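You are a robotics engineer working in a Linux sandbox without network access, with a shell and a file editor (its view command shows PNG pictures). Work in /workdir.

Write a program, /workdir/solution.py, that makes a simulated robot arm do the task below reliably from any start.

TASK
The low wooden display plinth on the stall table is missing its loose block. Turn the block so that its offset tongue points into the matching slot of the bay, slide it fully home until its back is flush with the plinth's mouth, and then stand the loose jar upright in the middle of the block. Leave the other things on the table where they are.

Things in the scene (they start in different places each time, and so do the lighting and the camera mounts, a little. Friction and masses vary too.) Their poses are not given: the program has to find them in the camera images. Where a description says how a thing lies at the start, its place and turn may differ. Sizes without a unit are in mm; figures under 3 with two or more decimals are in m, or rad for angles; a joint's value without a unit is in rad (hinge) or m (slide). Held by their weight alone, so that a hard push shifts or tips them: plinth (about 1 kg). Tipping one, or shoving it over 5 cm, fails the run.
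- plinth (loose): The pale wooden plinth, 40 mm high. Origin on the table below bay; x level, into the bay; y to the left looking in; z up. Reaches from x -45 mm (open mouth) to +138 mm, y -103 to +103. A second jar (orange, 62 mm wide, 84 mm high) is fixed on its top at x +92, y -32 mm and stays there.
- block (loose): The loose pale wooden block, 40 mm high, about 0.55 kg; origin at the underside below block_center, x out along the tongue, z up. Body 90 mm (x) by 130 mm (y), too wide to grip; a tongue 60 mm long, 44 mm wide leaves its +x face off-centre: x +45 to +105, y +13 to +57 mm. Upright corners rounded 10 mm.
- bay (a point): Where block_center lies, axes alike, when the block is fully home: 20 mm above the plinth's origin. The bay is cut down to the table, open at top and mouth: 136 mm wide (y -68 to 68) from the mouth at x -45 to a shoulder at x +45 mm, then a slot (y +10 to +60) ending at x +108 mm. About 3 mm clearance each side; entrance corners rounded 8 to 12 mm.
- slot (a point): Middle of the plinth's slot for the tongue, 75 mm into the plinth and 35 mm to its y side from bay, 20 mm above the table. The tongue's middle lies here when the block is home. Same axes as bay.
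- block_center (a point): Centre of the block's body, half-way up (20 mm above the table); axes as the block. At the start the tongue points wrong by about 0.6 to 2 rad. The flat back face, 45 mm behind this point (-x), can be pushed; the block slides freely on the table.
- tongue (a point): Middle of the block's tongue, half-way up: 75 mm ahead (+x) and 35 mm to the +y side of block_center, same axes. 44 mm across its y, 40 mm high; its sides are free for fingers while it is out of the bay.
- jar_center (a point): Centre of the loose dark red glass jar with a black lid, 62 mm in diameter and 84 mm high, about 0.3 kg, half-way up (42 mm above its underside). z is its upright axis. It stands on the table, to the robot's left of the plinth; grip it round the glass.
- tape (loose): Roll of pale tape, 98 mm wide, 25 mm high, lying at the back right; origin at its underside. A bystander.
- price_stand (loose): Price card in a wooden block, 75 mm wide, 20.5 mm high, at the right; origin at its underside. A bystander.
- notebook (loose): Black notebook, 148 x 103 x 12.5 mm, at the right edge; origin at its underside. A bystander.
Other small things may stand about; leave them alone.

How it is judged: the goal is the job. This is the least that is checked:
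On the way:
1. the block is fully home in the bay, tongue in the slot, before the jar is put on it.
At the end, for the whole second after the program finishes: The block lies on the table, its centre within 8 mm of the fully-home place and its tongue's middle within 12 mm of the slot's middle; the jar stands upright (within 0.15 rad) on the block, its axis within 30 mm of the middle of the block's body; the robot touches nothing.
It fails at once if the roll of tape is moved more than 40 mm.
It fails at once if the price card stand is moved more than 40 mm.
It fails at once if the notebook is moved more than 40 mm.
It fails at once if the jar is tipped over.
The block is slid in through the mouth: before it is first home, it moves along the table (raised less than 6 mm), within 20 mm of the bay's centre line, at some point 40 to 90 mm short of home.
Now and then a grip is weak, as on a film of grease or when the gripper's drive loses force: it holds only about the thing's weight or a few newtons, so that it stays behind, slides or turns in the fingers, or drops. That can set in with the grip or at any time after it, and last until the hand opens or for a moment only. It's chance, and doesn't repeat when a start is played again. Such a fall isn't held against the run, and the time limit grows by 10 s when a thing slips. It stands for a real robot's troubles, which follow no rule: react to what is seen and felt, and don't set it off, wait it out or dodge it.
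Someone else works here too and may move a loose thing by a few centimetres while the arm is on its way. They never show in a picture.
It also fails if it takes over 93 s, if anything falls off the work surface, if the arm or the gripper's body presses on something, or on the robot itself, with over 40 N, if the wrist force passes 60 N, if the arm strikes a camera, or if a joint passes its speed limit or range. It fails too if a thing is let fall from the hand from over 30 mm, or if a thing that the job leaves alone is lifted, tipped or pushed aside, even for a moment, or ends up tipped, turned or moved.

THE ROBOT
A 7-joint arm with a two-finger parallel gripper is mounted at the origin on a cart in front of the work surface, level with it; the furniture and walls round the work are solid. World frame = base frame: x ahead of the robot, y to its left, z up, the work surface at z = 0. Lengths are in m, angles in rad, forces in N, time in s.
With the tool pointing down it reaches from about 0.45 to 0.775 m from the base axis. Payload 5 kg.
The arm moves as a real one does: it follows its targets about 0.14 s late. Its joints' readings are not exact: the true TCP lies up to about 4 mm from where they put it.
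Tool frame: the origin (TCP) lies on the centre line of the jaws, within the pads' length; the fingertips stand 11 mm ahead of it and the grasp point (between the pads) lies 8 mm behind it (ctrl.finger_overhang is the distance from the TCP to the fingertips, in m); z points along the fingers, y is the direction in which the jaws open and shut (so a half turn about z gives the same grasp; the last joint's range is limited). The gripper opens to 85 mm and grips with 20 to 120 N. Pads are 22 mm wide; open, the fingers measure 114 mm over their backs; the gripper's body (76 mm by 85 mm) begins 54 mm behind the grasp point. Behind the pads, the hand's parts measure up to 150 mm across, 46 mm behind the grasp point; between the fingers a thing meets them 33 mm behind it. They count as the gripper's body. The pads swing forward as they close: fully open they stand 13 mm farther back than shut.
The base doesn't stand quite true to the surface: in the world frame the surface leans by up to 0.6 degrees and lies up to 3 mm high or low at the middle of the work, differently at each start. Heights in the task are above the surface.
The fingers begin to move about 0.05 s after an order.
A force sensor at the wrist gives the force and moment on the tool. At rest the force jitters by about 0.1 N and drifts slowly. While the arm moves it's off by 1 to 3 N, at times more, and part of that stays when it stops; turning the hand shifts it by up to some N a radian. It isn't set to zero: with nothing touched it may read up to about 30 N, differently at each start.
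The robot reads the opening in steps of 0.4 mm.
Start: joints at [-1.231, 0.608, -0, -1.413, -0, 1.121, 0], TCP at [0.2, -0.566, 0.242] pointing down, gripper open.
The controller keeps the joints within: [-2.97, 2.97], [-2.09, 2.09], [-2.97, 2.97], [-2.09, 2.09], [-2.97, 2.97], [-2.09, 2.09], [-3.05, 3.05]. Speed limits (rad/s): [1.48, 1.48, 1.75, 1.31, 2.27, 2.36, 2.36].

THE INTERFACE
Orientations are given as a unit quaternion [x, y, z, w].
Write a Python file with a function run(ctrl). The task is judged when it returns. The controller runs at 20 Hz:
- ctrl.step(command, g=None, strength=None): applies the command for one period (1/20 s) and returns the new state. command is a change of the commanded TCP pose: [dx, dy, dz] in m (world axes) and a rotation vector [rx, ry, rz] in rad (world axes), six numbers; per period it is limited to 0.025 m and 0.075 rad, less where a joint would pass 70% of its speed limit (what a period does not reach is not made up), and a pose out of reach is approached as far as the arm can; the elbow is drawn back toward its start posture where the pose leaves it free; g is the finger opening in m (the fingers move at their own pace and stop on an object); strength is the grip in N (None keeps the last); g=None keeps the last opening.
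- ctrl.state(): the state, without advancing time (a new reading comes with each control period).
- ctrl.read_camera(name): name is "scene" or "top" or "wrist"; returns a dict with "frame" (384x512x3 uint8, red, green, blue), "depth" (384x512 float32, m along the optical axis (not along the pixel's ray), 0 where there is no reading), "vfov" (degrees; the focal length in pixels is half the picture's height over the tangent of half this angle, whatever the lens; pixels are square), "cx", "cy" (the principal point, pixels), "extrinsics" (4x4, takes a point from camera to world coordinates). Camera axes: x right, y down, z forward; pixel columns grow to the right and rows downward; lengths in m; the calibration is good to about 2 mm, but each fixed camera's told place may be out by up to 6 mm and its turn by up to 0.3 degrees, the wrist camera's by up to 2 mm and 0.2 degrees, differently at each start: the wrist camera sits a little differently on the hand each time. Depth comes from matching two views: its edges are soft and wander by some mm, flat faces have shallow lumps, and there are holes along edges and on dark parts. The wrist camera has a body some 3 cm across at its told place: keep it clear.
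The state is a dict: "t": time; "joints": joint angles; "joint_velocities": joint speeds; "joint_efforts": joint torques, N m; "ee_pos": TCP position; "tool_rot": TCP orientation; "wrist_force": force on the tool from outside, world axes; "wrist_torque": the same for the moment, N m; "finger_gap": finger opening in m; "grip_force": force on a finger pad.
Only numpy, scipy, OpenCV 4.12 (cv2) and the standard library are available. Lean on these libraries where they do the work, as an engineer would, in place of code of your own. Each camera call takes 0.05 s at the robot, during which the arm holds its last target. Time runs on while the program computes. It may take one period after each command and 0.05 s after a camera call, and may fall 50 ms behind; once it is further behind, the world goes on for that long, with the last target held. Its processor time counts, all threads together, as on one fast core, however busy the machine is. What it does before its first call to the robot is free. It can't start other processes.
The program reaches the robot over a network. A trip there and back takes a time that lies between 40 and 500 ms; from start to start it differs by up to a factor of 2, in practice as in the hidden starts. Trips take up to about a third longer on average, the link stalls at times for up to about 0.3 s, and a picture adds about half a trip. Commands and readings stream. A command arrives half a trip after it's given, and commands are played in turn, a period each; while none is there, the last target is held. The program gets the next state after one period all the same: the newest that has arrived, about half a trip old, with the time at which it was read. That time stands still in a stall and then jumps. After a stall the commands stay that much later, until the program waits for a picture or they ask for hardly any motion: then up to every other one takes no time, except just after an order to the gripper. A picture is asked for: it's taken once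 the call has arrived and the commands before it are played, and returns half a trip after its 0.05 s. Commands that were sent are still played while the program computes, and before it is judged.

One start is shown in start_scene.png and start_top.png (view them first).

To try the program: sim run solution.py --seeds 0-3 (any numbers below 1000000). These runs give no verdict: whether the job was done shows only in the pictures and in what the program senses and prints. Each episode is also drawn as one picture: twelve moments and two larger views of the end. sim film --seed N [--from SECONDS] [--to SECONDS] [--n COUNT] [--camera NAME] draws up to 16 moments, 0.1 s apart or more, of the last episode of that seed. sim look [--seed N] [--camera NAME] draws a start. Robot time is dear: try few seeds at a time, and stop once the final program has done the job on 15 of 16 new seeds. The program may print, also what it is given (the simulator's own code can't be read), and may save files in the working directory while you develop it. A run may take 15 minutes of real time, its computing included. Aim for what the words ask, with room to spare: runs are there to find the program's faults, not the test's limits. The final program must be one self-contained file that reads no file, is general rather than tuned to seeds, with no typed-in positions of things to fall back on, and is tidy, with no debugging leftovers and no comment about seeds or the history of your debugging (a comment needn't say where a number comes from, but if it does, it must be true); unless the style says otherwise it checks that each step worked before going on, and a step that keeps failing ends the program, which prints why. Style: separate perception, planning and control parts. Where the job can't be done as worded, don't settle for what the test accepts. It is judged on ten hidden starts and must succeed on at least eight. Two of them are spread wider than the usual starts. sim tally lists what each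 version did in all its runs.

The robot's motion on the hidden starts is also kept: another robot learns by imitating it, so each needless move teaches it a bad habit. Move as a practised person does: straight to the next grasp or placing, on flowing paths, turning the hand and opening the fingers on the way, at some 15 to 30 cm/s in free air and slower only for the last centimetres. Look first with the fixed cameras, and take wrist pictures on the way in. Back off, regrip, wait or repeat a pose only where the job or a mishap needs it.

View /workdir/start_scene.png

View /workdir/start_top.png

```bash
cd /workdir; ls -la; sim --help; sim run --help; sim look --help; sim film --help; nproc; python3 -c "import numpy, scipy, cv2; print(numpy.__version__, scipy.__version__)"; python3 -c "import matplotlib"
```

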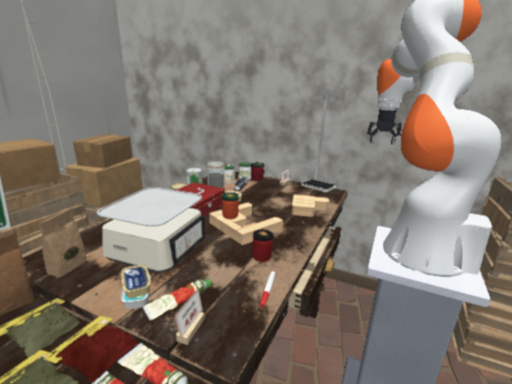

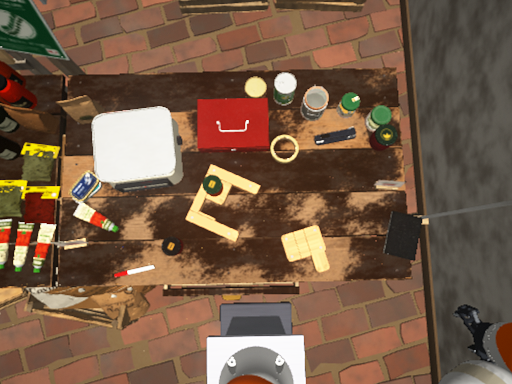

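```text
total 568
drwxr-xr-x  3 agent agent   4096 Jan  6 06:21 .
drwxr-xr-x 23 root  root    4096 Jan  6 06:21 ..
drwxr-xr-x  2 agent agent   4096 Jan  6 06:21 pics
-rw-r--r--  1 agent agent 272119 Jan  1  1970 start_scene.png
-rw-r--r--  1 agent agent 291417 Jan  1  1970 start_top.png
usage: sim [-h] {run,look,film,tally} ...

positional arguments:
  {run,look,film,tally}

options:
  -h, --help            show this help message and exit
usage: sim run [-h] [--seeds SEEDS] [--film] program

positional arguments:
  program

options:
  -h, --help     show this help message and exit
  --seeds SEEDS
  --film
usage: sim look [-h] [--seed SEED] [--camera CAMERA]

options:
  -h, --help       show this help message and exit
  --seed SEED
  --camera CAMERA
usage: sim film [-h] [--seed SEED] [--from START] [--to STOP] [--n N]
                [--camera CAMERA]

options:
  -h, --help       show this help message and exit
  --seed SEED
  --from START
  --to STOP
  --n N
  --camera CAMERA
4
2.3.5 1.16.1
Traceback (most recent call last):
  File "<string>", line 1, in <module>
    import matplotlib
ModuleNotFoundError: No module named 'matplotlib'
```

```bash
cd /workdir; mkdir -p dev data; cat > dev/grab.py <<'E'
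import pickle, time, os, numpy as np
def run(ctrl):
    s=ctrl.state(); print(s, ctrl.finger_overhang, [a for a in dir(ctrl) if not a.startswith('_')])
    d={'s':s}
    for c in ('top','scene','wrist'):
        d[c]=ctrl.read_camera(c); print(c, ctrl.state()['t'], {k:v for k,v in d[c].items() if k not in('frame','depth')})
    d['top2']=ctrl.read_camera('top')
    n=len(os.listdir('/workdir/data'))
    pickle.dump(d,open('/workdir/data/g%d_%d.pkl'%(n,int(time.time()*1000)%100000),'wb'))
E
time sim run dev/grab.py --seeds 0-7; ls data pics
```

```text
seed 0: ran (2.23 s)
  peaks (forces smoothed over 0.04 s; joint_speed as a share of its limit): {'wrist_N': 0.03, 'joint_speed': 0.0}
  printed:
    {'t': 0.0, 'joints': array([-1.23101541e+00,  6.07791549e-01,  2.97312066e-05, -1.41319369e+00,
           -1.39100160e-07,  1.12056014e+00,  2.94213717e-05]), 'joint_velocities': array([-9.48997145e-04, -2.38290254e-04, -8.23585715e-04, -1.55302852e-04,
            3.82399722e-04,  1.09900989e-03,  8.89870216e-05]), 'joint_efforts': array([-9.65184085e-02, -5.81653982e+01, -5.33844729e-01,  2.39626893e+01,
           -6.55368512e-01, -4.83794667e-03,  6.67261809e-03]), 'ee_pos': array([ 0.19998501, -0.565694  ,  0.24232844]), 'tool_rot': array([ 8.16478987e-01, -5.77375149e-01,  2.41652075e-05,  6.76713637e-06]), 'wrist_force': array([ 2.73055354,  4.99322298, -8.34738789]), 'wrist_torque': array([ 0.16172497, -0.01647147,  0.03984363]), 'grip_force': 0.0, 'finger_gap': 0.08532000000000001} 0.011 ['Unreachable', 'finger_overhang', 'read_camera', 'state', 'step']
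    top 0.1833 {'vfov': 50.94414558235234, 'cx': 253.01593646257524, 'cy': 189.88636296009068, 'extrinsics': array([[ 0.00262567, -0.98891542,  0.14845671,  0.44641165],
           [-0.99999066, -0.00208685,  0.00378516, -0.01096795],
           [-0.0034334 , -0.14846527, -0.98891166,  1.36031917],
           [ 0.        ,  0.        ,  0.        ,  1.        ]])}
    scene 0.425 {'vfov': 65.17282546108527, 'cx': 250.1883392111486, 'cy': 196.19399354258013, 'extrinsics': array([[-0.91164725, -0.13299029,  0.388861  ,  0.13120928],
           [-0.41019465,  0.35267667, -0.84104668,  0.99314779],
           [-0.02529116, -0.92624659, -0.37606862,  0.5149152 ],
           [ 0.        ,  0.        ,  0.        ,  1.        ]])}
    wrist 0.6417 {'vfov': 61.136369785661195, 'cx': 262.65127742944964, 'cy': 187.49251759315732, 'extrinsics': array([[-9.42521296e-01, -3.17149365e-01, -1.05213529e-01,
             2.23929161e-01],
           [-3.34146013e-01,  8.94784922e-01,  2.96152638e-01,
            -6.42447659e-01],
           [ 2.18858027e-04,  3.14286850e-01, -9.49328040e-01,
             3.74646804e-01],
           [ 0.00000000e+00,  0.00000000e+00,  0.00000000e+00,
             1.00000000e+00]])}
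seed 1: ran (2.43 s)
  peaks (forces smoothed over 0.04 s; joint_speed as a share of its limit): {'wrist_N': 0.03, 'joint_speed': 0.0}
  printed:
    {'t': 0.0, 'joints': array([-1.23099668e+00,  6.07808744e-01,  3.46172076e-06, -1.41321269e+00,
            5.19871677e-06,  1.12060972e+00, -7.92033413e-06]), 'joint_velocities': array([-0.00074688,  0.00012313,  0.00092855,  0.00135506,  0.00087131,
            0.00183626,  0.00028798]), 'joint_efforts': array([ 4.71013614e-01, -5.82595690e+01, -2.61948491e-01,  2.39281504e+01,
           -6.23342011e-01,  5.86858339e-03,  6.70668714e-03]), 'ee_pos': array([ 0.19997468, -0.56567102,  0.24231128]), 'tool_rot': array([ 8.16488276e-01, -5.77362013e-01, -1.37959691e-05, -1.38326464e-05]), 'wrist_force': array([ 0.67315084, -4.94192605, -2.15739041]), 'wrist_torque': array([ 0.01646929, -0.01581745,  0.01200283]), 'grip_force': 0.0, 'finger_gap': 0.08532000000000001} 0.011 ['Unreachable', 'finger_overhang', 'read_camera', 'state', 'step']
    top 0.2 {'vfov': 50.94414558235234, 'cx': 253.01593646257524, 'cy': 189.88636296009068, 'extrinsics': array([[-0.01913442, -0.99306003,  0.11604158,  0.45716126],
           [-0.99980447,  0.01842561, -0.00717791, -0.013346  ],
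           [ 0.00498996, -0.11615624, -0.99321842,  1.35440166],
           [ 0.        ,  0.        ,  0.        ,  1.        ]])}
    scene 0.4917 {'vfov': 65.17282546108527, 'cx': 250.1883392111486, 'cy': 196.19399354258013, 'extrinsics': array([[-0.89651989, -0.17113864,  0.40861186,  0.15152093],
           [-0.44299021,  0.33918828, -0.82988613,  1.01466222],
           [ 0.00342923, -0.92502047, -0.37990178,  0.51245488],
           [ 0.        ,  0.        ,  0.        ,  1.        ]])}
    wrist 0.7667 {'vfov': 61.136369785661195, 'cx': 262.65127742944964, 'cy': 187.49251759315732, 'extrinsics': array([[-9.42521367e-01, -3.17149142e-01, -1.05213564e-01,
             2.23927718e-01],
           [-3.34145813e-01,  8.94785034e-01,  2.96152524e-01,
            -6.42448116e-01],
           [ 2.19003422e-04,  3.14286754e-01, -9.49328072e-01,
             3.74648025e-01],
           [ 0.00000000e+00,  0.00000000e+00,  0.00000000e+00,
             1.00000000e+00]])}
seed 2: ran (2.76 s)
  peaks (forces smoothed over 0.04 s; joint_speed as a share of its limit): {'wrist_N': 0.02, 'joint_speed': 0.0}
  printed:
    {'t': 0.0, 'joints': array([-1.23097142e+00,  6.07809492e-01,  1.56869092e-05, -1.41319553e+00,
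           -1.51456132e-05,  1.12062494e+00,  4.65628545e-06]), 'joint_velocities': array([ 0.00069447,  0.00022065,  0.00048857, -0.00051949,  0.00061029,
            0.00071495,  0.00012572]), 'joint_efforts': array([-2.29433589e-01, -5.81384617e+01, -6.03725321e-01,  2.39729999e+01,
           -6.59512707e-01, -6.45935056e-03, -1.25644610e-03]), 'ee_pos': array([ 0.19999159, -0.5656687 ,  0.24231701]), 'tool_rot': array([ 8.16497391e-01, -5.77349123e-01, -1.65825409e-05, -8.86073996e-06]), 'wrist_force': array([-0.20643534, -1.7337581 , -7.2118688 ]), 'wrist_torque': array([ 0.04116715, -0.10107197,  0.02075549]), 'grip_force': 0.0, 'finger_gap': 0.08532000000000001} 0.011 ['Unreachable', 'finger_overhang', 'read_camera', 'state', 'step']
    top 0.25 {'vfov': 50.94414558235234, 'cx': 253.01593646257524, 'cy': 189.88636296009068, 'extrinsics': array([[-0.02915405, -0.98880114,  0.14636378,  0.42979372],
           [-0.99947645,  0.03089234,  0.00961712, -0.03119652],
           [-0.01403094, -0.14600677, -0.98918409,  1.38093595],
           [ 0.        ,  0.        ,  0.        ,  1.        ]])}
    scene 0.6167 {'vfov': 65.17282546108527, 'cx': 250.1883392111486, 'cy': 196.19399354258013, 'extrinsics': array([[-0.90045605, -0.16616232,  0.40195644,  0.12554441],
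           [-0.43494373,  0.34758128, -0.83066913,  0.99210603],
           [-0.00168663, -0.92280948, -0.38525293,  0.52064952],
           [ 0.        ,  0.        ,  0.        ,  1.        ]])}
    wrist 0.9833 {'vfov': 61.136369785661195, 'cx': 262.65127742944964, 'cy': 187.49251759315732, 'extrinsics': array([[-9.42521325e-01, -3.17149218e-01, -1.05213715e-01,
             2.23925288e-01],
           [-3.34145933e-01,  8.94784985e-01,  2.96152538e-01,
            -6.42448238e-01],
           [ 2.19106647e-04,  3.14286818e-01, -9.49328051e-01,
             3.74649721e-01],
           [ 0.00000000e+00,  0.00000000e+00,  0.00000000e+00,
             1.00000000e+00]])}
seed 3: ran (2.23 s)
  peaks (forces smoothed over 0.04 s; joint_speed as a share of its limit): {'wrist_N': 0.03, 'joint_speed': 0.0}
  printed:
    {'t': 0.0, 'joints': array([-1.23098959e+00,  6.07806005e-01, -3.17205888e-06, -1.41319758e+00,
            3.05804509e-05,  1.12059987e+00,  1.05682772e-05]), 'joint_velocities': array([ 4.33357438e-05,  3.83850194e-04, -8.88003022e-05, -6.02350925e-04,
           -1.02891613e-05, -7.43883759e-04,  8.19184734e-05]), 'joint_efforts': array([-5.90141462e-01, -5.83646763e+01, -7.79873299e-01,  2.38699569e+01,
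           -6.73194832e-01,  1.64687999e-02,  8.19262209e-03]), 'ee_pos': array([ 0.19998478, -0.56567821,  0.24231836]), 'tool_rot': array([ 8.16480226e-01, -5.77373398e-01,  3.01375495e-06, -1.36204292e-05]), 'wrist_force': array([2.41208352, 0.11521076, 0.46923407]), 'wrist_torque': array([-0.0063696 , -0.03689361,  0.0113054 ]), 'grip_force': 0.0, 'finger_gap': 0.08532000000000001} 0.011 ['Unreachable', 'finger_overhang', 'read_camera', 'state', 'step']
    top 0.175 {'vfov': 50.94414558235234, 'cx': 253.01593646257524, 'cy': 189.88636296009068, 'extrinsics': array([[-0.01235447, -0.98987453,  0.14140647,  0.43382793],
           [-0.99989697,  0.01326365,  0.00548877, -0.0259958 ],
           [-0.00730876, -0.14132409, -0.9899364 ,  1.37257619],
           [ 0.        ,  0.        ,  0.        ,  1.        ]])}
    scene 0.4083 {'vfov': 65.17282546108527, 'cx': 250.1883392111486, 'cy': 196.19399354258013, 'extrinsics': array([[-0.89662135, -0.17270234,  0.40773036,  0.13088197],
           [-0.4426662 ,  0.32712781, -0.83488564,  1.00588701],
           [ 0.01080676, -0.92906475, -0.36975926,  0.51501141],
           [ 0.        ,  0.        ,  0.        ,  1.        ]])}
    wrist 0.6333 {'vfov': 61.136369785661195, 'cx': 262.65127742944964, 'cy': 187.49251759315732, 'extrinsics': array([[-9.42521310e-01, -3.17149310e-01, -1.05213572e-01,
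             2.23927899e-01],
           [-3.34145975e-01,  8.94784994e-01,  2.96152462e-01,
            -6.42447452e-01],
           [ 2.18976273e-04,  3.14286698e-01, -9.49328090e-01,
             3.74647535e-01],
           [ 0.00000000e+00,  0.00000000e+00,  0.00000000e+00,
             1.00000000e+00]])}
seed 4: ran (2.28 s)
  peaks (forces smoothed over 0.04 s; joint_speed as a share of its limit): {'wrist_N': 0.02, 'joint_speed': 0.0}
  printed:
    {'t': 0.0, 'joints': array([-1.23099240e+00,  6.07809576e-01,  1.03738162e-05, -1.41318253e+00,
            9.08616209e-06,  1.12059863e+00, -3.03488023e-05]), 'joint_velocities': array([-8.51765063e-05, -3.27730451e-04, -4.49700741e-04,  1.85751279e-04,
            5.28833030e-04, -3.10623411e-04,  8.64842983e-05]), 'joint_efforts': array([ 3.64178862e-01, -5.83415246e+01, -3.25192535e-01,  2.38936258e+01,
           -6.35692939e-01,  1.89243803e-02, -2.93164587e-03]), 'ee_pos': array([ 0.19998738, -0.56568461,  0.24232164]), 'tool_rot': array([ 8.16497136e-01, -5.77349484e-01,  4.85397264e-06, -5.20521217e-06]), 'wrist_force': array([-6.14478948, -0.6275659 , -1.79339232]), 'wrist_torque': array([-0.015306  ,  0.15820352,  0.06433508]), 'grip_force': 0.0, 'finger_gap': 0.08532000000000001} 0.011 ['Unreachable', 'finger_overhang', 'read_camera', 'state', 'step']
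    top 0.175 {'vfov': 50.94414558235234, 'cx': 253.01593646257524, 'cy': 189.88636296009068, 'extrinsics': array([[-0.03212475, -0.98878407,  0.14585632,  0.4557742 ],
           [-0.9994715 ,  0.0310546 , -0.00960864, -0.01250551],
           [ 0.00497136, -0.14608791, -0.98925912,  1.35360087],
           [ 0.        ,  0.        ,  0.        ,  1.        ]])}
    scene 0.4167 {'vfov': 65.17282546108527, 'cx': 250.1883392111486, 'cy': 196.19399354258013, 'extrinsics': array([[-0.90097359, -0.17950503,  0.39499941,  0.14511038],
           [-0.43362974,  0.34200628, -0.83366477,  1.01977777],
           [ 0.01455474, -0.92239344, -0.38597734,  0.53458094],
           [ 0.        ,  0.        ,  0.        ,  1.        ]])}
    wrist 0.6667 {'vfov': 61.136369785661195, 'cx': 262.65127742944964, 'cy': 187.49251759315732, 'extrinsics': array([[-9.42521348e-01, -3.17149113e-01, -1.05213821e-01,
             2.23928013e-01],
           [-3.34145866e-01,  8.94785009e-01,  2.96152543e-01,
            -6.42448453e-01],
           [ 2.19234050e-04,  3.14286857e-01, -9.49328038e-01,
             3.74648034e-01],
           [ 0.00000000e+00,  0.00000000e+00,  0.00000000e+00,
             1.00000000e+00]])}
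seed 5: ran (2.99 s)
  peaks (forces smoothed over 0.04 s; joint_speed as a share of its limit): {'wrist_N': 0.03, 'joint_speed': 0.0}
  printed:
    {'t': 0.0, 'joints': array([-1.23098820e+00,  6.07789531e-01,  5.43500594e-06, -1.41322638e+00,
            1.28439719e-05,  1.12057499e+00, -3.59894186e-05]), 'joint_velocities': array([-0.00045334, -0.00041643,  0.00011952,  0.00028732,  0.00012579,
           -0.00156543, -0.00058685]), 'joint_efforts': array([-1.49454234e-01, -5.80702204e+01, -5.58188839e-01,  2.39925776e+01,
           -6.61581339e-01, -1.39320369e-02,  9.80820126e-03]), 'ee_pos': array([ 0.19998437, -0.5656739 ,  0.24231787]), 'tool_rot': array([ 8.16498335e-01, -5.77347789e-01,  4.94897714e-06, -5.48264960e-06]), 'wrist_force': array([ 1.03657601, -5.83444722, -1.17915381]), 'wrist_torque': array([-0.39869752, -0.0321967 , -0.16654814]), 'grip_force': 0.0, 'finger_gap': 0.08532000000000001} 0.011 ['Unreachable', 'finger_overhang', 'read_camera', 'state', 'step']
    top 0.45 {'vfov': 50.94414558235234, 'cx': 253.01593646257524, 'cy': 189.88636296009068, 'extrinsics': array([[-0.02013748, -0.98732479,  0.15743014,  0.4214829 ],
           [-0.99976907,  0.02106729,  0.00423954, -0.02718665],
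           [-0.00750243, -0.15730841, -0.98752103,  1.38014918],
           [ 0.        ,  0.        ,  0.        ,  1.        ]])}
    scene 0.8333 {'vfov': 65.17282546108527, 'cx': 250.1883392111486, 'cy': 196.19399354258013, 'extrinsics': array([[-0.89546531, -0.14681918,  0.42022137,  0.13622598],
           [-0.44490668,  0.32519178, -0.83445093,  1.0196233 ],
           [-0.01413914, -0.93418116, -0.35651879,  0.51717087],
           [ 0.        ,  0.        ,  0.        ,  1.        ]])}
    wrist 1.2 {'vfov': 61.136369785661195, 'cx': 262.65127742944964, 'cy': 187.49251759315732, 'extrinsics': array([[-9.42521311e-01, -3.17149306e-01, -1.05213569e-01,
             2.23926161e-01],
           [-3.34145971e-01,  8.94784981e-01,  2.96152510e-01,
            -6.42447854e-01],
           [ 2.18958005e-04,  3.14286742e-01, -9.49328076e-01,
             3.74648927e-01],
           [ 0.00000000e+00,  0.00000000e+00,  0.00000000e+00,
             1.00000000e+00]])}
seed 6: ran (2.86 s)
  peaks (forces smoothed over 0.04 s; joint_speed as a share of its limit): {'wrist_N': 0.04, 'joint_speed': 0.0}
  printed:
    {'t': 0.0, 'joints': array([-1.23101737e+00,  6.07786466e-01,  4.70400892e-06, -1.41320558e+00,
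           -2.15267445e-05,  1.12062162e+00, -3.43081618e-06]), 'joint_velocities': array([ 0.00014223, -0.00057352, -0.00025744,  0.00025221,  0.00027115,
           -0.00023057,  0.00018225]), 'joint_efforts': array([ 3.69831453e-01, -5.81986744e+01, -3.16005277e-01,  2.39456329e+01,
           -6.41469929e-01,  3.01576322e-03,  1.64202016e-03]), 'ee_pos': array([ 0.19995792, -0.56567957,  0.2423272 ]), 'tool_rot': array([ 8.16484661e-01, -5.77367125e-01, -1.33995353e-05,  7.48731018e-07]), 'wrist_force': array([-2.50120563,  6.72563244,  0.72761117]), 'wrist_torque': array([ 0.21290178,  0.10052871, -0.19465313]), 'grip_force': 0.0, 'finger_gap': 0.08532000000000001} 0.011 ['Unreachable', 'finger_overhang', 'read_camera', 'state', 'step']
    top 0.275 {'vfov': 50.94414558235234, 'cx': 253.01593646257524, 'cy': 189.88636296009068, 'extrinsics': array([[ 0.02462891, -0.99064591,  0.13421658,  0.43895202],
           [-0.99969141, -0.02397077,  0.00651755, -0.03565242],
           [-0.00323931, -0.13433569, -0.99093059,  1.38198306],
           [ 0.        ,  0.        ,  0.        ,  1.        ]])}
    scene 0.6417 {'vfov': 65.17282546108527, 'cx': 250.1883392111486, 'cy': 196.19399354258013, 'extrinsics': array([[-0.90531669, -0.14558131,  0.39900849,  0.15254498],
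           [-0.42439519,  0.34774528, -0.83603944,  1.02358456],
           [-0.0170416 , -0.92621774, -0.37660361,  0.54018552],
           [ 0.        ,  0.        ,  0.        ,  1.        ]])}
    wrist 0.95 {'vfov': 61.136369785661195, 'cx': 262.65127742944964, 'cy': 187.49251759315732, 'extrinsics': array([[-9.42521294e-01, -3.17149337e-01, -1.05213637e-01,
             2.23927894e-01],
           [-3.34146021e-01,  8.94785000e-01,  2.96152393e-01,
            -6.42447842e-01],
           [ 2.19049068e-04,  3.14286655e-01, -9.49328105e-01,
             3.74647793e-01],
           [ 0.00000000e+00,  0.00000000e+00,  0.00000000e+00,
             1.00000000e+00]])}
seed 7: ran (2.38 s)
  peaks (forces smoothed over 0.04 s; joint_speed as a share of its limit): {'wrist_N': 0.04, 'joint_speed': 0.0}
  printed:
    {'t': 0.0, 'joints': array([-1.23101025e+00,  6.07810114e-01,  8.11610325e-07, -1.41323357e+00,
            9.45636964e-06,  1.12058107e+00, -4.36862974e-06]), 'joint_velocities': array([-0.00035887,  0.00075314,  0.00074031,  0.00035961, -0.00031956,
            0.00062933, -0.00033838]), 'joint_efforts': array([-3.97609617e-01, -5.81392377e+01, -6.95589277e-01,  2.39812379e+01,
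           -6.71267686e-01, -1.47072663e-02,  7.30985491e-03]), 'ee_pos': array([ 0.19996613, -0.56567239,  0.24230294]), 'tool_rot': array([ 8.16482171e-01, -5.77370647e-01, -1.05141714e-05, -1.29327493e-05]), 'wrist_force': array([ 1.42944197, -4.70834455,  0.49104198]), 'wrist_torque': array([-0.12015475, -0.03281306, -0.02875678]), 'grip_force': 0.0, 'finger_gap': 0.08532000000000001} 0.011 ['Unreachable', 'finger_overhang', 'read_camera', 'state', 'step']
    top 0.1833 {'vfov': 50.94414558235234, 'cx': 253.01593646257524, 'cy': 189.88636296009068, 'extrinsics': array([[-0.01457573, -0.99080178,  0.13453395,  0.44035329],
           [-0.999711  ,  0.01186813, -0.02090584, -0.01481395],
           [ 0.01911687, -0.13479978, -0.99068843,  1.34926911],
           [ 0.        ,  0.        ,  0.        ,  1.        ]])}
    scene 0.45 {'vfov': 65.17282546108527, 'cx': 250.1883392111486, 'cy': 196.19399354258013, 'extrinsics': array([[-0.89654573, -0.13973897,  0.42033173,  0.11553962],
           [-0.4425366 ,  0.32361726, -0.83632125,  0.99848172],
           [-0.01915994, -0.93581242, -0.35197728,  0.51209028],
           [ 0.        ,  0.        ,  0.        ,  1.        ]])}
    wrist 0.7083 {'vfov': 61.136369785661195, 'cx': 262.65127742944964, 'cy': 187.49251759315732, 'extrinsics': array([[-9.42521340e-01, -3.17149196e-01, -1.05213639e-01,
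             2.23926979e-01],
           [-3.34145888e-01,  8.94785038e-01,  2.96152428e-01,
            -6.42448248e-01],
           [ 2.19085881e-04,  3.14286688e-01, -9.49328094e-01,
             3.74648551e-01],
           [ 0.00000000e+00,  0.00000000e+00,  0.00000000e+00,
             1.00000000e+00]])}
8 run
data:
g0_32244.pkl
g1_32360.pkl
g2_32666.pkl
g3_33306.pkl
g4_45073.pkl
g5_46413.pkl
g6_46503.pkl
g7_46696.pkl

pics:

real	0m30.423s
user	0m0.039s
sys	0m0.013s
```

```bash
cd /workdir; cat > dev/u.py <<'E'
import pickle,glob,numpy as np,cv2
def load(i): return pickle.load(open(glob.glob('/workdir/data/g%d_*.pkl'%i)[0],'rb'))
def cloud(c):
    d=c['depth'];h,w=d.shape;f=h/2/np.tan(np.radians(c['vfov'])/2)
    u,v=np.meshgrid(np.arange(w),np.arange(h))
    P=np.stack([(u-c['cx'])/f*d,(v-c['cy'])/f*d,d],-1);E=c['extrinsics']
    return P@E[:3,:3].T+E[:3,3]
def hmap(c,lo=-.02,hi=.1):
    z=cloud(c)[...,2];im=cv2.applyColorMap((np.clip((z-lo)/(hi-lo),0,1)*255).astype('u1'),cv2.COLORMAP_TURBO);im[c['depth']==0]=0;return im
E
cat > dev/v1.py <<'E'
from u import *
rows=[];r2=[]
for i in range(8):
    c=load(i)['top'];s=np.s_[110:310,120:400]
    rows.append(cv2.resize(c['frame'][...,::-1][s],None,fx=2,fy=2,interpolation=cv2.INTER_CUBIC))
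    r2.append(cv2.resize(hmap(c)[s],None,fx=2,fy=2,interpolation=cv2.INTER_NEAREST))
cv2.imwrite('/tmp/a.png',np.vstack([np.hstack(rows[:3]),np.hstack(rows[3:6]),np.hstack(rows[6:]+[r2[7]])]))
d=load(0)
cv2.imwrite('/tmp/b.png',np.vstack([np.hstack(r2[:3]),cv2.resize(np.hstack([d['scene']['frame'][...,::-1],hmap(d['scene']),d['wrist']['frame'][...,::-1]]),(1680,420))]))
E
cd dev; python3 v1.py
```

View /tmp/a.png

View /tmp/b.png

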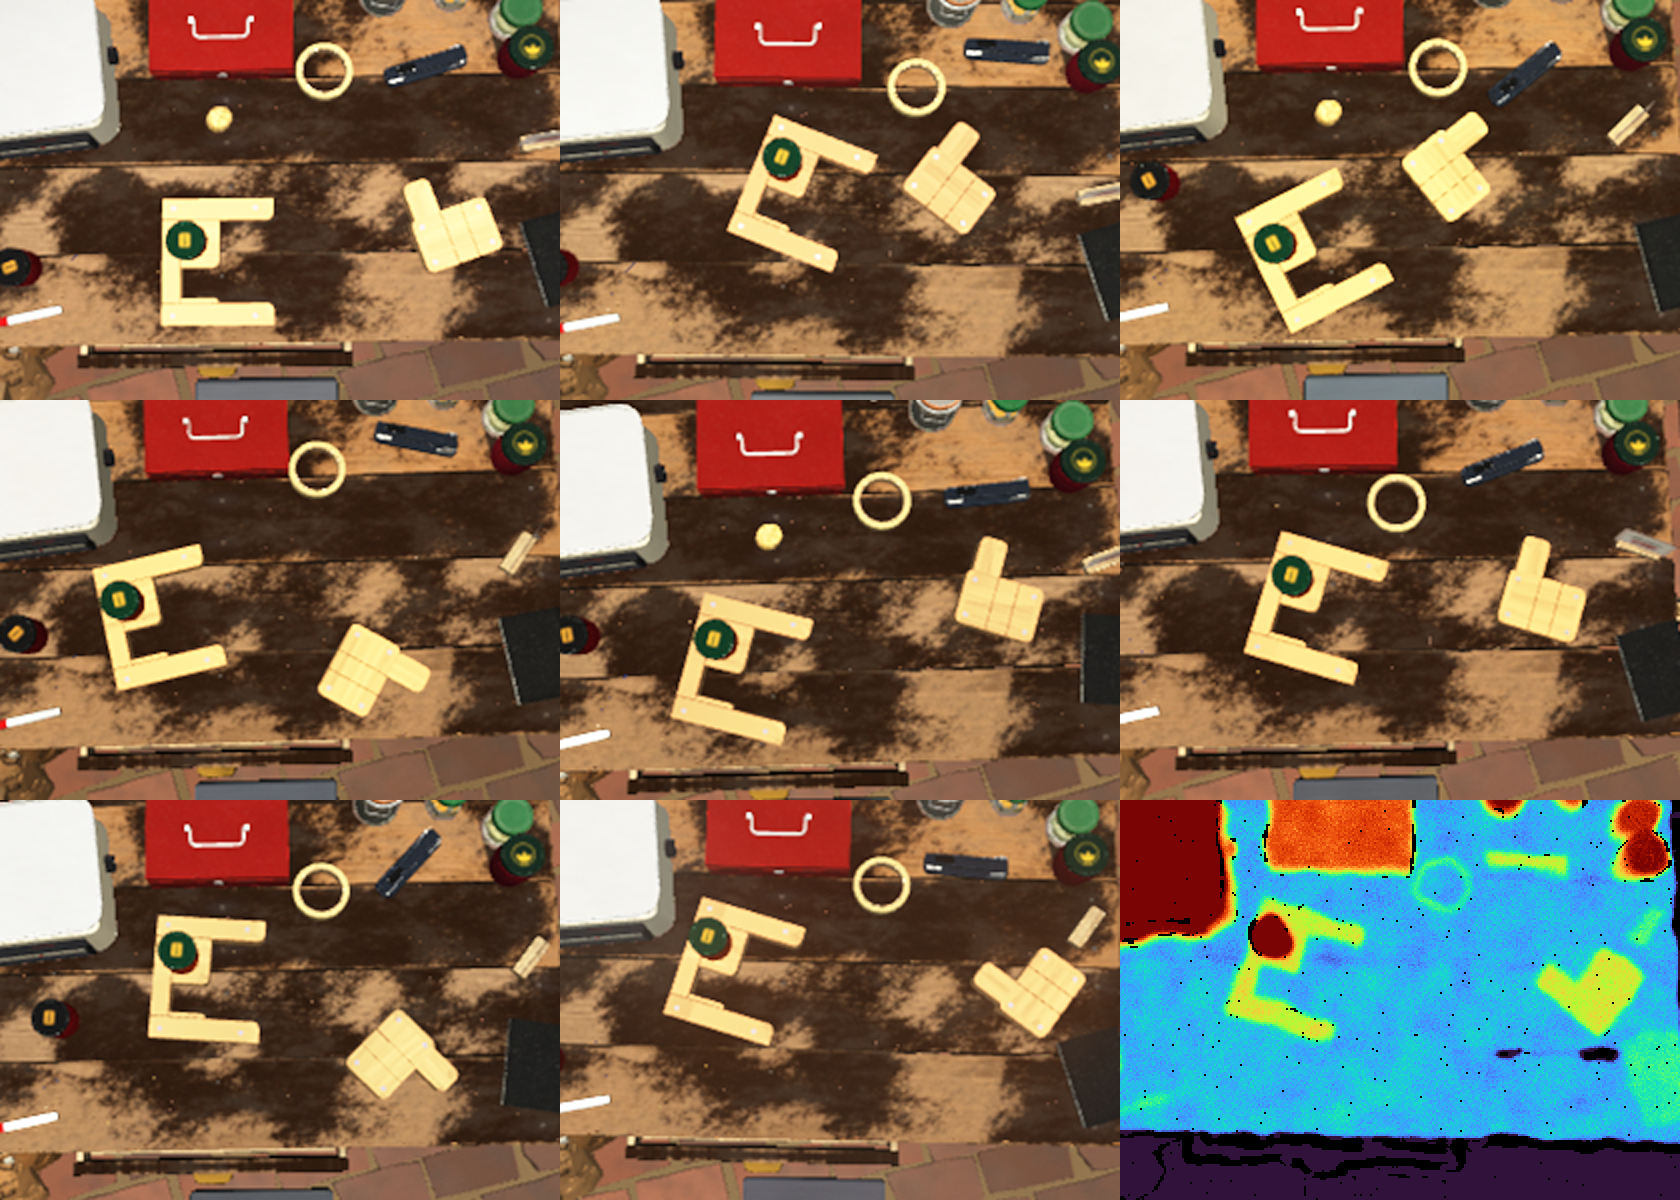

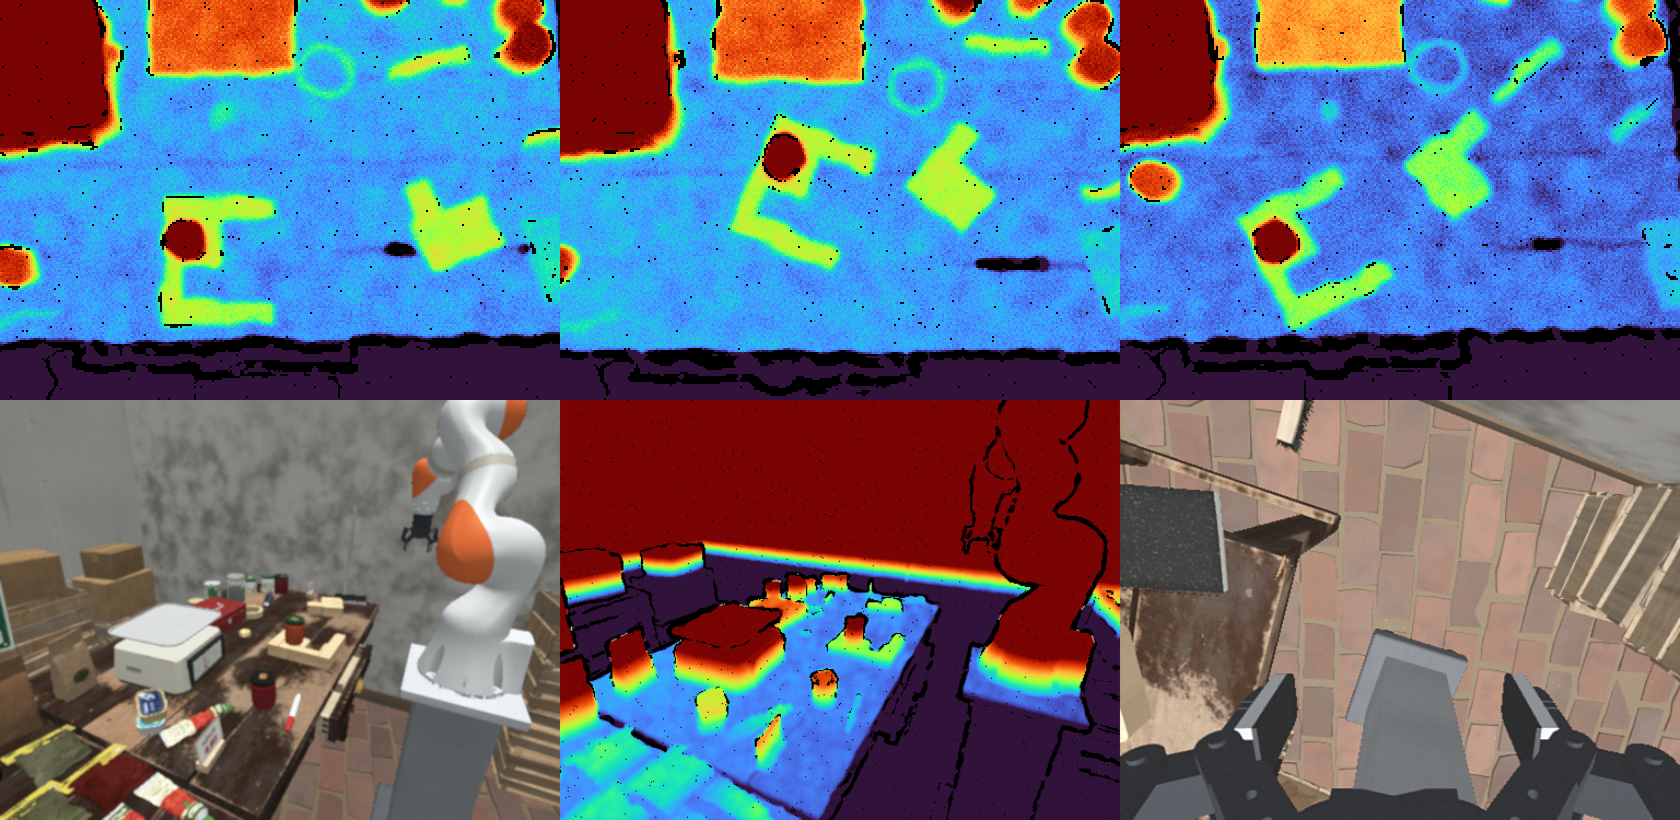

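```bash
cd /workdir/dev; cat > v2.py <<'E'
from u import *
import time
from scipy.spatial.transform import Rotation as R
BL=np.array([(-45,-65),(45,-65),(45,13),(105,13),(105,57),(45,57),(45,65),(-45,65)])/1e3
PL=np.array([(-45,-103),(138,-103),(138,103),(-45,103),(-45,68),(45,68),(45,60),(108,60),(108,10),(45,10),(45,-68),(-45,-68)])/1e3
for i in range(8):
    d=load(i);c=d['top'];P=cloud(c);ok=(c['depth']>0)&(abs(P[...,2])<.02)&(P[...,0]>.36)&(P[...,0]<.85)&(abs(P[...,1])<.5)
    Q=P[ok];A=np.c_[Q[:,0]-.55,Q[:,1],np.ones(len(Q))];m=np.ones(len(Q),bool)
    for _ in range(4):
        w=np.linalg.lstsq(A[m],Q[m,2],rcond=None)[0];r=Q[:,2]-A@w;m=abs(r)<2*r[m].std()+.001
    h=P[...,2]-((P[...,0]-.55)*w[0]+P[...,1]*w[1]+w[2])
    cell=.004;u=((P[...,0]-.25)/cell).round().astype(int);v=((P[...,1]+.6)/cell).round().astype(int)
    ins=(u>=0)&(u<170)&(v>=0)&(v<300)&(c['depth']>0)
    val=np.where((h>.024)&(h<.056),1.,np.where(h<.024,-1,0))
    G=np.zeros((170,300),'f4');G[u[ins],v[ins]]=val[ins]
    out=[]
    for poly in (BL,PL):
        best=(-1e9,)
        for a in np.arange(0,2*np.pi,np.pi/60):
            Rm=np.array([[np.cos(a),-np.sin(a)],[np.sin(a),np.cos(a)]]);T=np.zeros((101,101),'u1')
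            cv2.fillPoly(T,[(((poly@Rm.T)[:,::-1]/cell+50)*16).astype('i4')],1,shift=4)
            T=2*T.astype('f4')-cv2.dilate(T,np.ones((7,7),'u1'))
            s=cv2.matchTemplate(np.pad(G,50),T,cv2.TM_CCORR);_,mx,_,l=cv2.minMaxLoc(s)
            if mx/abs(T).sum()>best[0]:best=(mx/abs(T).sum(),.25+l[1]*cell,-.6+l[0]*cell,a)
        out.append(np.round(best,3))
    print(i,w.round(4),r[m].std().round(4),*out, np.median(h[(h>.024)&(h<.056)&ins&(c['frame'][...,1]>200)]).round(4))
    if i==2:
        print('scale h',np.median(h[130:160,110:160]),'box',np.median(h[110:130,205:220]))
        np.set_printoptions(linewidth=200)
c=load(0)['wrist'];s=load(0)['s'];P=(cloud(c)-s['ee_pos'])@R.from_quat(s['tool_rot']).as_matrix()
T=np.eye(4);T[:3,:3]=R.from_quat(s['tool_rot']).as_matrix();T[:3,3]=s['ee_pos'];print((np.linalg.inv(T)@c['extrinsics']).round(4))
m=(c['depth']>0)&(c['depth']<.2);Q=P[m]
for z in np.arange(-.09,.02,.005):
    k=(Q[:,2]>z)&(Q[:,2]<z+.005)
    if k.sum()>5: print(round(z,3),k.sum(),np.percentile(Q[k,0],[2,98]).round(4),np.percentile(abs(Q[k,1]),[2,98]).round(4))
E
python3 v2.py
```

```text
0 [ 0.0092 -0.0006  0.005 ] 0.0035 [ 0.813  0.498 -0.332  0.367] [0.705 0.462 0.016 1.571] 0.0386
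1 [-0.0008  0.006   0.0055] 0.0035 [ 0.786  0.602 -0.208  5.55 ] [ 0.718  0.578 -0.008  1.204] 0.0382
2 [-0.0085  0.0037 -0.0028] 0.0035 [ 0.825  0.586 -0.124  5.445] [0.722 0.49  0.06  2.042] 0.038
scale h 0.1490280105267393 box 0.07083762647719713
3 [ 0.001   0.0096 -0.0027] 0.0035 [ 0.872  0.442 -0.168  4.136] [0.659 0.55  0.124 1.78 ] 0.0384
4 [-0.0083 -0.0002  0.0001] 0.0035 [ 0.797  0.57  -0.308  5.917] [0.71  0.466 0.072 1.257] 0.0392
5 [ 0.0074  0.006  -0.0008] 0.0035 [ 0.825  0.546 -0.3    5.969] [0.701 0.534 0.028 1.257] 0.0385
6 [ 0.0009  0.0087 -0.0024] 0.0037 [ 0.864  0.478 -0.228  3.875] [0.678 0.606 0.036 1.466] 0.0394
7 [-0.0045  0.0006  0.0096] 0.0035 [ 0.758  0.578 -0.392  0.995] [0.64  0.594 0.08  1.309] 0.038
[[ 9.000e-04 -9.493e-01 -3.143e-01  8.040e-02]
 [ 1.000e+00  8.000e-04  5.000e-04  3.000e-03]
 [-2.000e-04 -3.143e-01  9.493e-01 -1.323e-01]
 [ 0.000e+00  0.000e+00  0.000e+00  1.000e+00]]
-0.08 1589 [0.0156 0.018 ] [0.0191 0.0349]
-0.075 4371 [0.0098 0.0177] [0.0012 0.0619]
-0.07 4378 [0.0073 0.0175] [0.0009 0.0653]
-0.065 2937 [-0.0026  0.0169] [0.005  0.0692]
-0.06 6700 [-0.006   0.0134] [0.0353 0.0709]
-0.055 2856 [-0.0083  0.0135] [0.0378 0.0712]
-0.05 1148 [-0.014   0.0136] [0.0216 0.075 ]
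-0.045 959 [-0.0122  0.012 ] [0.0395 0.0737]
-0.04 949 [-0.0171  0.0115] [0.0382 0.0718]
-0.035 1004 [-0.0115  0.0114] [0.0418 0.0707]
-0.03 910 [-0.0115  0.011 ] [0.0417 0.0699]
-0.025 827 [-0.015   0.0112] [0.0416 0.075 ]
-0.02 696 [-0.0155  0.0114] [0.0416 0.0665]
-0.015 517 [-0.0164  0.0111] [0.042  0.0659]
-0.01 247 [-0.0321  0.0102] [0.0422 0.0843]
-0.005 100 [-0.042   0.0075] [0.0429 0.1035]
0.0 50 [-0.0655  0.005 ] [0.0414 0.0963]
0.005 30 [-0.0665  0.002 ] [0.0341 0.1136]
0.01 28 [-0.0584 -0.0002] [0.0449 0.1323]
0.015 16 [-0.0898 -0.0036] [0.047 0.103]
```

```bash
cd /workdir/dev; cat > probe.py <<'E'
import pickle, time, os, numpy as np
from scipy.spatial.transform import Rotation as R
def run(ctrl):
    s=ctrl.state(); log=[];pics=[]
    top=ctrl.read_camera('top'); pics.append(('top',top,s))
    cur=np.r_[s['ee_pos'],-1.231]
    def go(t,T,g=None):
        nonlocal cur
        t=np.array(t,float);a=cur.copy();n=int(T*20)
        for i in range(1,n+1):
            u=i/n;u=u*u*(3-2*u);p=a+(t-a)*u;d=p-cur;cur=p
            log.append((cur.copy(),ctrl.step([*d[:3],0,0,d[3]],g)))
    def pic(n='wrist'):
        c=ctrl.read_camera(n);pics.append((n,c,ctrl.state()))
    # layout of seed 1
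    go([.62,-.23,.13,-.73],2.8,.068);pic();go(cur,.6);pic();pic('top')
    go([.60,-.19,.13,2.41],3.4);pic()
    go([.55,-.09,.13,1.2],1.8);pic()
    go([.58,-.03,.14,1.2],1.);pic()
    go([.56,.0,.2,1.2],.8)
    go([.52,.28,.2,1.2],1.6,.085);go([.52,.28,.16,1.2],.6);pic();go(cur,.6)
    pickle.dump((log,pics),open('/workdir/data/probe.pkl','wb'))
E
cd ..; sim run dev/probe.py --seeds 1; cd dev; cat > v3.py <<'E'
from u import *
np.set_printoptions(linewidth=200,precision=4,suppress=True)
log,pics=pickle.load(open('/workdir/data/probe.pkl','rb'))
for c,s in log[::6]: print(round(s['t'],2),c,(s['ee_pos']-c[:3]),s['joints'].round(2),s['wrist_force'].round(1),round(s['finger_gap'],4))
ims=[c['frame'][...,::-1] for n,c,s in pics[2:]]
cv2.imwrite('/tmp/a.png',np.vstack([np.hstack(ims[:3]),np.hstack(ims[3:6]),np.hstack([hmap(pics[i][1]) for i in (2,5,7)])]))
for n,c,s in pics: print(n,s['t'],c['extrinsics'][:3,3],s['ee_pos'])
E
python3 v3.py; ls ../pics
```

View /tmp/a.png

```text
seed 1: ran (17.09 s)
  peaks (forces smoothed over 0.04 s; joint_speed as a share of its limit): {'wrist_N': 1.15, 'joint_speed': 0.53}
seed 1 drawn, picture: /workdir/pics/film_9_1.png
1 run
0.26 [ 0.2004 -0.5654  0.2422 -1.2305] [-0.0004 -0.0003  0.0001] [-1.23  0.61  0.   -1.41  0.    1.12 -0.  ] [ 0.6 -4.9 -2.2] 0.0853
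0.56 [ 0.218  -0.5512  0.2375 -1.2095] [-0.0167 -0.0133  0.0044] [-1.23  0.61  0.   -1.42 -0.    1.12  0.  ] [ 0.7 -4.9 -2. ] 0.0687
0.85 [ 0.2574 -0.5198  0.227  -1.1625] [-0.0394 -0.0316  0.0106] [-1.2   0.6   0.01 -1.44 -0.01  1.1   0.02] [-0.1 -5.6 -2.1] 0.0679
1.16 [ 0.3122 -0.476   0.2123 -1.0971] [-0.0543 -0.0437  0.0146] [-1.13  0.58  0.03 -1.5  -0.02  1.06  0.06] [-0.3 -5.6 -2.9] 0.0679
1.45 [ 0.3764 -0.4247  0.1951 -1.0206] [-0.0655 -0.0529  0.0176] [-1.03  0.58  0.05 -1.55 -0.03  1.02  0.13] [ 1.6 -4.3 -2.5] 0.0679
1.76 [ 0.4436 -0.371   0.1772 -0.9404] [-0.07   -0.0565  0.0188] [-0.9   0.6   0.07 -1.57 -0.05  0.98  0.21] [-0.3 -5.2 -2.1] 0.0679
2.05 [ 0.5078 -0.3197  0.16   -0.8639] [-0.0698 -0.0565  0.0187] [-0.77  0.64  0.09 -1.55 -0.07  0.96  0.29] [ 0.9 -4.5 -2.1] 0.0679
2.35 [ 0.5626 -0.2759  0.1453 -0.7985] [-0.0603 -0.0488  0.0163] [-0.64  0.7   0.1  -1.48 -0.08  0.96  0.35] [ 1.3 -4.  -1.9] 0.0679
2.65 [ 0.602  -0.2444  0.1348 -0.7515] [-0.044  -0.0356  0.0119] [-0.53  0.78  0.11 -1.39 -0.09  0.98  0.4 ] [ 1.6 -4.1 -1.6] 0.0679
2.96 [ 0.6196 -0.2303  0.1301 -0.7305] [-0.0201 -0.0162  0.0054] [-0.45  0.84  0.11 -1.31 -0.1   1.    0.42] [ 0.8 -4.4 -2.2] 0.0679
3.58 [ 0.62 -0.23  0.13 -0.73] [-0.     -0.0001  0.    ] [-0.41  0.87  0.1  -1.26 -0.09  1.02  0.43] [ 1.  -4.4 -2.1] 0.0679
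3.88 [ 0.62 -0.23  0.13 -0.73] [-0. -0.  0.] [-0.41  0.87  0.09 -1.26 -0.08  1.02  0.42] [ 0.9 -4.1 -2.3] 0.0679
4.78 [ 0.6197 -0.2294  0.13   -0.6816] [ 0.0003 -0.0007  0.    ] [-0.4   0.87  0.08 -1.26 -0.07  1.01  0.42] [ 0.9 -4.2 -2.2] 0.0679
5.08 [ 0.6186 -0.2272  0.13   -0.5101] [ 0.0011 -0.0021 -0.    ] [-0.4   0.87  0.08 -1.26 -0.07  1.01  0.37] [ 0.7 -4.1 -2.1] 0.0679
5.38 [ 0.6169 -0.2237  0.13   -0.2394] [ 0.0018 -0.0035  0.    ] [-0.41  0.87  0.11 -1.26 -0.1   1.01  0.22] [ 1.  -4.5 -2.6] 0.0679
5.68 [ 0.6147 -0.2194  0.13    0.1047] [ 0.0022 -0.0045 -0.    ] [-0.44  0.87  0.15 -1.28 -0.14  1.01 -0.02] [ 1.2 -3.9 -2.4] 0.0679
5.97 [ 0.6122 -0.2144  0.13    0.4962] [ 0.0026 -0.0054 -0.    ] [-0.46  0.86  0.21 -1.29 -0.19  1.01 -0.3 ] [ 0.3 -4.  -2.4] 0.0679
6.28 [ 0.6096 -0.2091  0.13    0.9092] [ 0.0027 -0.0056 -0.    ] [-0.5   0.86  0.27 -1.31 -0.24  1.   -0.66] [ 0.8 -3.5 -2.1] 0.0679
6.58 [ 0.607  -0.2039  0.13    1.318 ] [ 0.0027 -0.0055 -0.    ] [-0.52  0.86  0.33 -1.32 -0.29  1.   -1.03] [ 0.1 -3.  -1.9] 0.0679
6.88 [ 0.6045 -0.1991  0.13    1.6966] [ 0.0026 -0.0051 -0.    ] [-0.55  0.86  0.38 -1.34 -0.34  1.   -1.4 ] [ 0.7 -3.4 -2.1] 0.0679
7.18 [ 0.6025 -0.195   0.13    2.019 ] [ 0.0021 -0.0043  0.    ] [-0.57  0.86  0.42 -1.35 -0.37  1.   -1.76] [-0.7 -2.9 -2.7] 0.0679
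7.47 [ 0.601  -0.1919  0.13    2.2595] [ 0.0017 -0.0035 -0.    ] [-0.58  0.86  0.44 -1.37 -0.39  1.   -2.05] [-0.1 -3.8 -1.7] 0.0679
7.78 [ 0.6001 -0.1902  0.13    2.3922] [ 0.0009 -0.0018 -0.    ] [-0.58  0.86  0.45 -1.38 -0.4   1.   -2.3 ] [-0.6 -4.2 -1.7] 0.0679
8.36 [ 0.599  -0.188   0.13    2.3862] [ 0.001  -0.0019  0.    ] [-0.56  0.85  0.41 -1.38 -0.36  0.99 -2.48] [-0.6 -3.8 -2.1] 0.0679
8.68 [ 0.5922 -0.1744  0.13    2.2209] [ 0.0069 -0.0138 -0.0001] [-0.54  0.84  0.38 -1.39 -0.34  0.98 -2.47] [-0.6 -4.3 -2.5] 0.0679
8.98 [ 0.5812 -0.1524  0.13    1.9548] [ 0.0114 -0.0227 -0.0001] [-0.48  0.81  0.31 -1.42 -0.27  0.95 -2.33] [-0.4 -4.1 -2.3] 0.0679
9.29 [ 0.5688 -0.1276  0.13    1.6552] [ 0.0127 -0.0253 -0.0001] [-0.4   0.76  0.22 -1.49 -0.19  0.91 -2.09] [ 0.2 -2.7 -2. ] 0.0679
9.58 [ 0.5578 -0.1056  0.13    1.3891] [ 0.0118 -0.0234 -0.    ] [-0.31  0.73  0.13 -1.55 -0.12  0.88 -1.81] [-0.5 -2.4 -1.3] 0.0679
9.89 [ 0.551  -0.092   0.13    1.2238] [ 0.0073 -0.0144 -0.    ] [-0.23  0.69  0.06 -1.6  -0.05  0.85 -1.55] [ 0.1 -3.2 -2.2] 0.0679
10.5 [ 0.5518 -0.0864  0.1306  1.2   ] [-0.0018 -0.0037 -0.0006] [-0.17  0.67  0.01 -1.64 -0.01  0.83 -1.36] [ 0.5 -3.1 -2. ] 0.0679
10.8 [ 0.5628 -0.0645  0.1343  1.2   ] [-0.0104 -0.0209 -0.0035] [-0.16  0.68  0.01 -1.63 -0.01  0.83 -1.35] [-0.  -3.4 -2.2] 0.0679
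11.1 [ 0.5753 -0.0394  0.1384  1.2   ] [-0.0128 -0.0258 -0.0043] [-0.12  0.68  0.01 -1.61 -0.01  0.85 -1.31] [-0.1 -3.4 -2.2] 0.0679
11.72 [ 0.5798 -0.0297  0.1407  1.2   ] [ 0.0001 -0.0006 -0.0007] [-0.06  0.7   0.01 -1.55 -0.01  0.89 -1.25] [ 0.3 -3.5 -2.3] 0.0679
11.99 [ 0.5719 -0.0178  0.1644  1.2   ] [ 0.0076 -0.0115 -0.023 ] [-0.06  0.7   0.01 -1.56 -0.01  0.89 -1.25] [ 0.7 -4.  -3.1] 0.0679
12.31 [ 0.5618 -0.0028  0.1945  1.2   ] [ 0.0099 -0.0148 -0.0297] [-0.04  0.65  0.01 -1.57 -0.01  0.92 -1.23] [ 0.8 -3.4 -2.5] 0.0679
12.61 [0.559  0.0069 0.2    1.2   ] [ 0.0033 -0.0102 -0.0065] [-0.01  0.59  0.01 -1.59 -0.01  0.97 -1.2 ] [ 0.  -2.6 -1.3] 0.0679
12.9 [0.5523 0.054  0.2    1.2   ] [ 0.0067 -0.0464 -0.0001] [ 0.01  0.57  0.01 -1.59 -0.01  0.97 -1.18] [ 1.4 -4.  -2.1] 0.0849
13.21 [0.5419 0.1269 0.2    1.2   ] [ 0.0107 -0.0736  0.    ] [ 0.08  0.57  0.02 -1.61 -0.01  0.97 -1.09] [ 1.  -3.8 -1.2] 0.0849
13.51 [0.5309 0.2035 0.2    1.2   ] [ 0.0117 -0.0788  0.    ] [ 0.21  0.57  0.03 -1.6  -0.02  0.97 -0.96] [ 0.3 -3.5 -2.1] 0.0849
13.81 [0.5226 0.2616 0.2    1.2   ] [ 0.0091 -0.0613  0.    ] [ 0.33  0.59  0.04 -1.56 -0.03  0.99 -0.82] [ 0.7 -3.2 -2.2] 0.0849
14.11 [0.52   0.28   0.1992 1.2   ] [ 0.0033 -0.0222  0.0008] [ 0.43  0.62  0.04 -1.51 -0.03  1.01 -0.72] [ 0.5 -2.7 -1.9] 0.0849
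14.41 [0.52  0.28  0.175 1.2  ] [ 0.0001 -0.0008  0.0236] [ 0.46  0.64  0.04 -1.49 -0.03  1.02 -0.69] [ 0.1 -2.6 -1.3] 0.0849
15.02 [0.52 0.28 0.16 1.2 ] [-0.0001 -0.      0.0006] [ 0.47  0.69  0.03 -1.51 -0.03  0.94 -0.69] [ 0.3 -3.7 -2.3] 0.0849
15.32 [0.52 0.28 0.16 1.2 ] [ 0. -0.  0.] [ 0.47  0.69  0.03 -1.51 -0.02  0.94 -0.69] [ 0.3 -3.5 -2.2] 0.0849
top 0.0 [ 0.4572 -0.0133  1.3544] [ 0.2    -0.5657  0.2423]
wrist 3.3083 [ 0.6743 -0.2888  0.2632] [ 0.6191 -0.2306  0.1302]
wrist 4.2417 [ 0.6779 -0.2858  0.2623] [ 0.62 -0.23  0.13]
top 4.5083 [ 0.4572 -0.0133  1.3544] [ 0.62 -0.23  0.13]
wrist 8.225 [ 0.5433 -0.1333  0.2623] [ 0.6  -0.19  0.13]
wrist 10.35 [ 0.5812 -0.0173  0.2624] [ 0.5502 -0.0904  0.13  ]
wrist 11.6667 [0.6102 0.0404 0.2718] [ 0.5797 -0.0306  0.1399]
wrist 14.9833 [0.5519 0.3538 0.2978] [0.5199 0.28   0.161 ]
film_9_1.png
```

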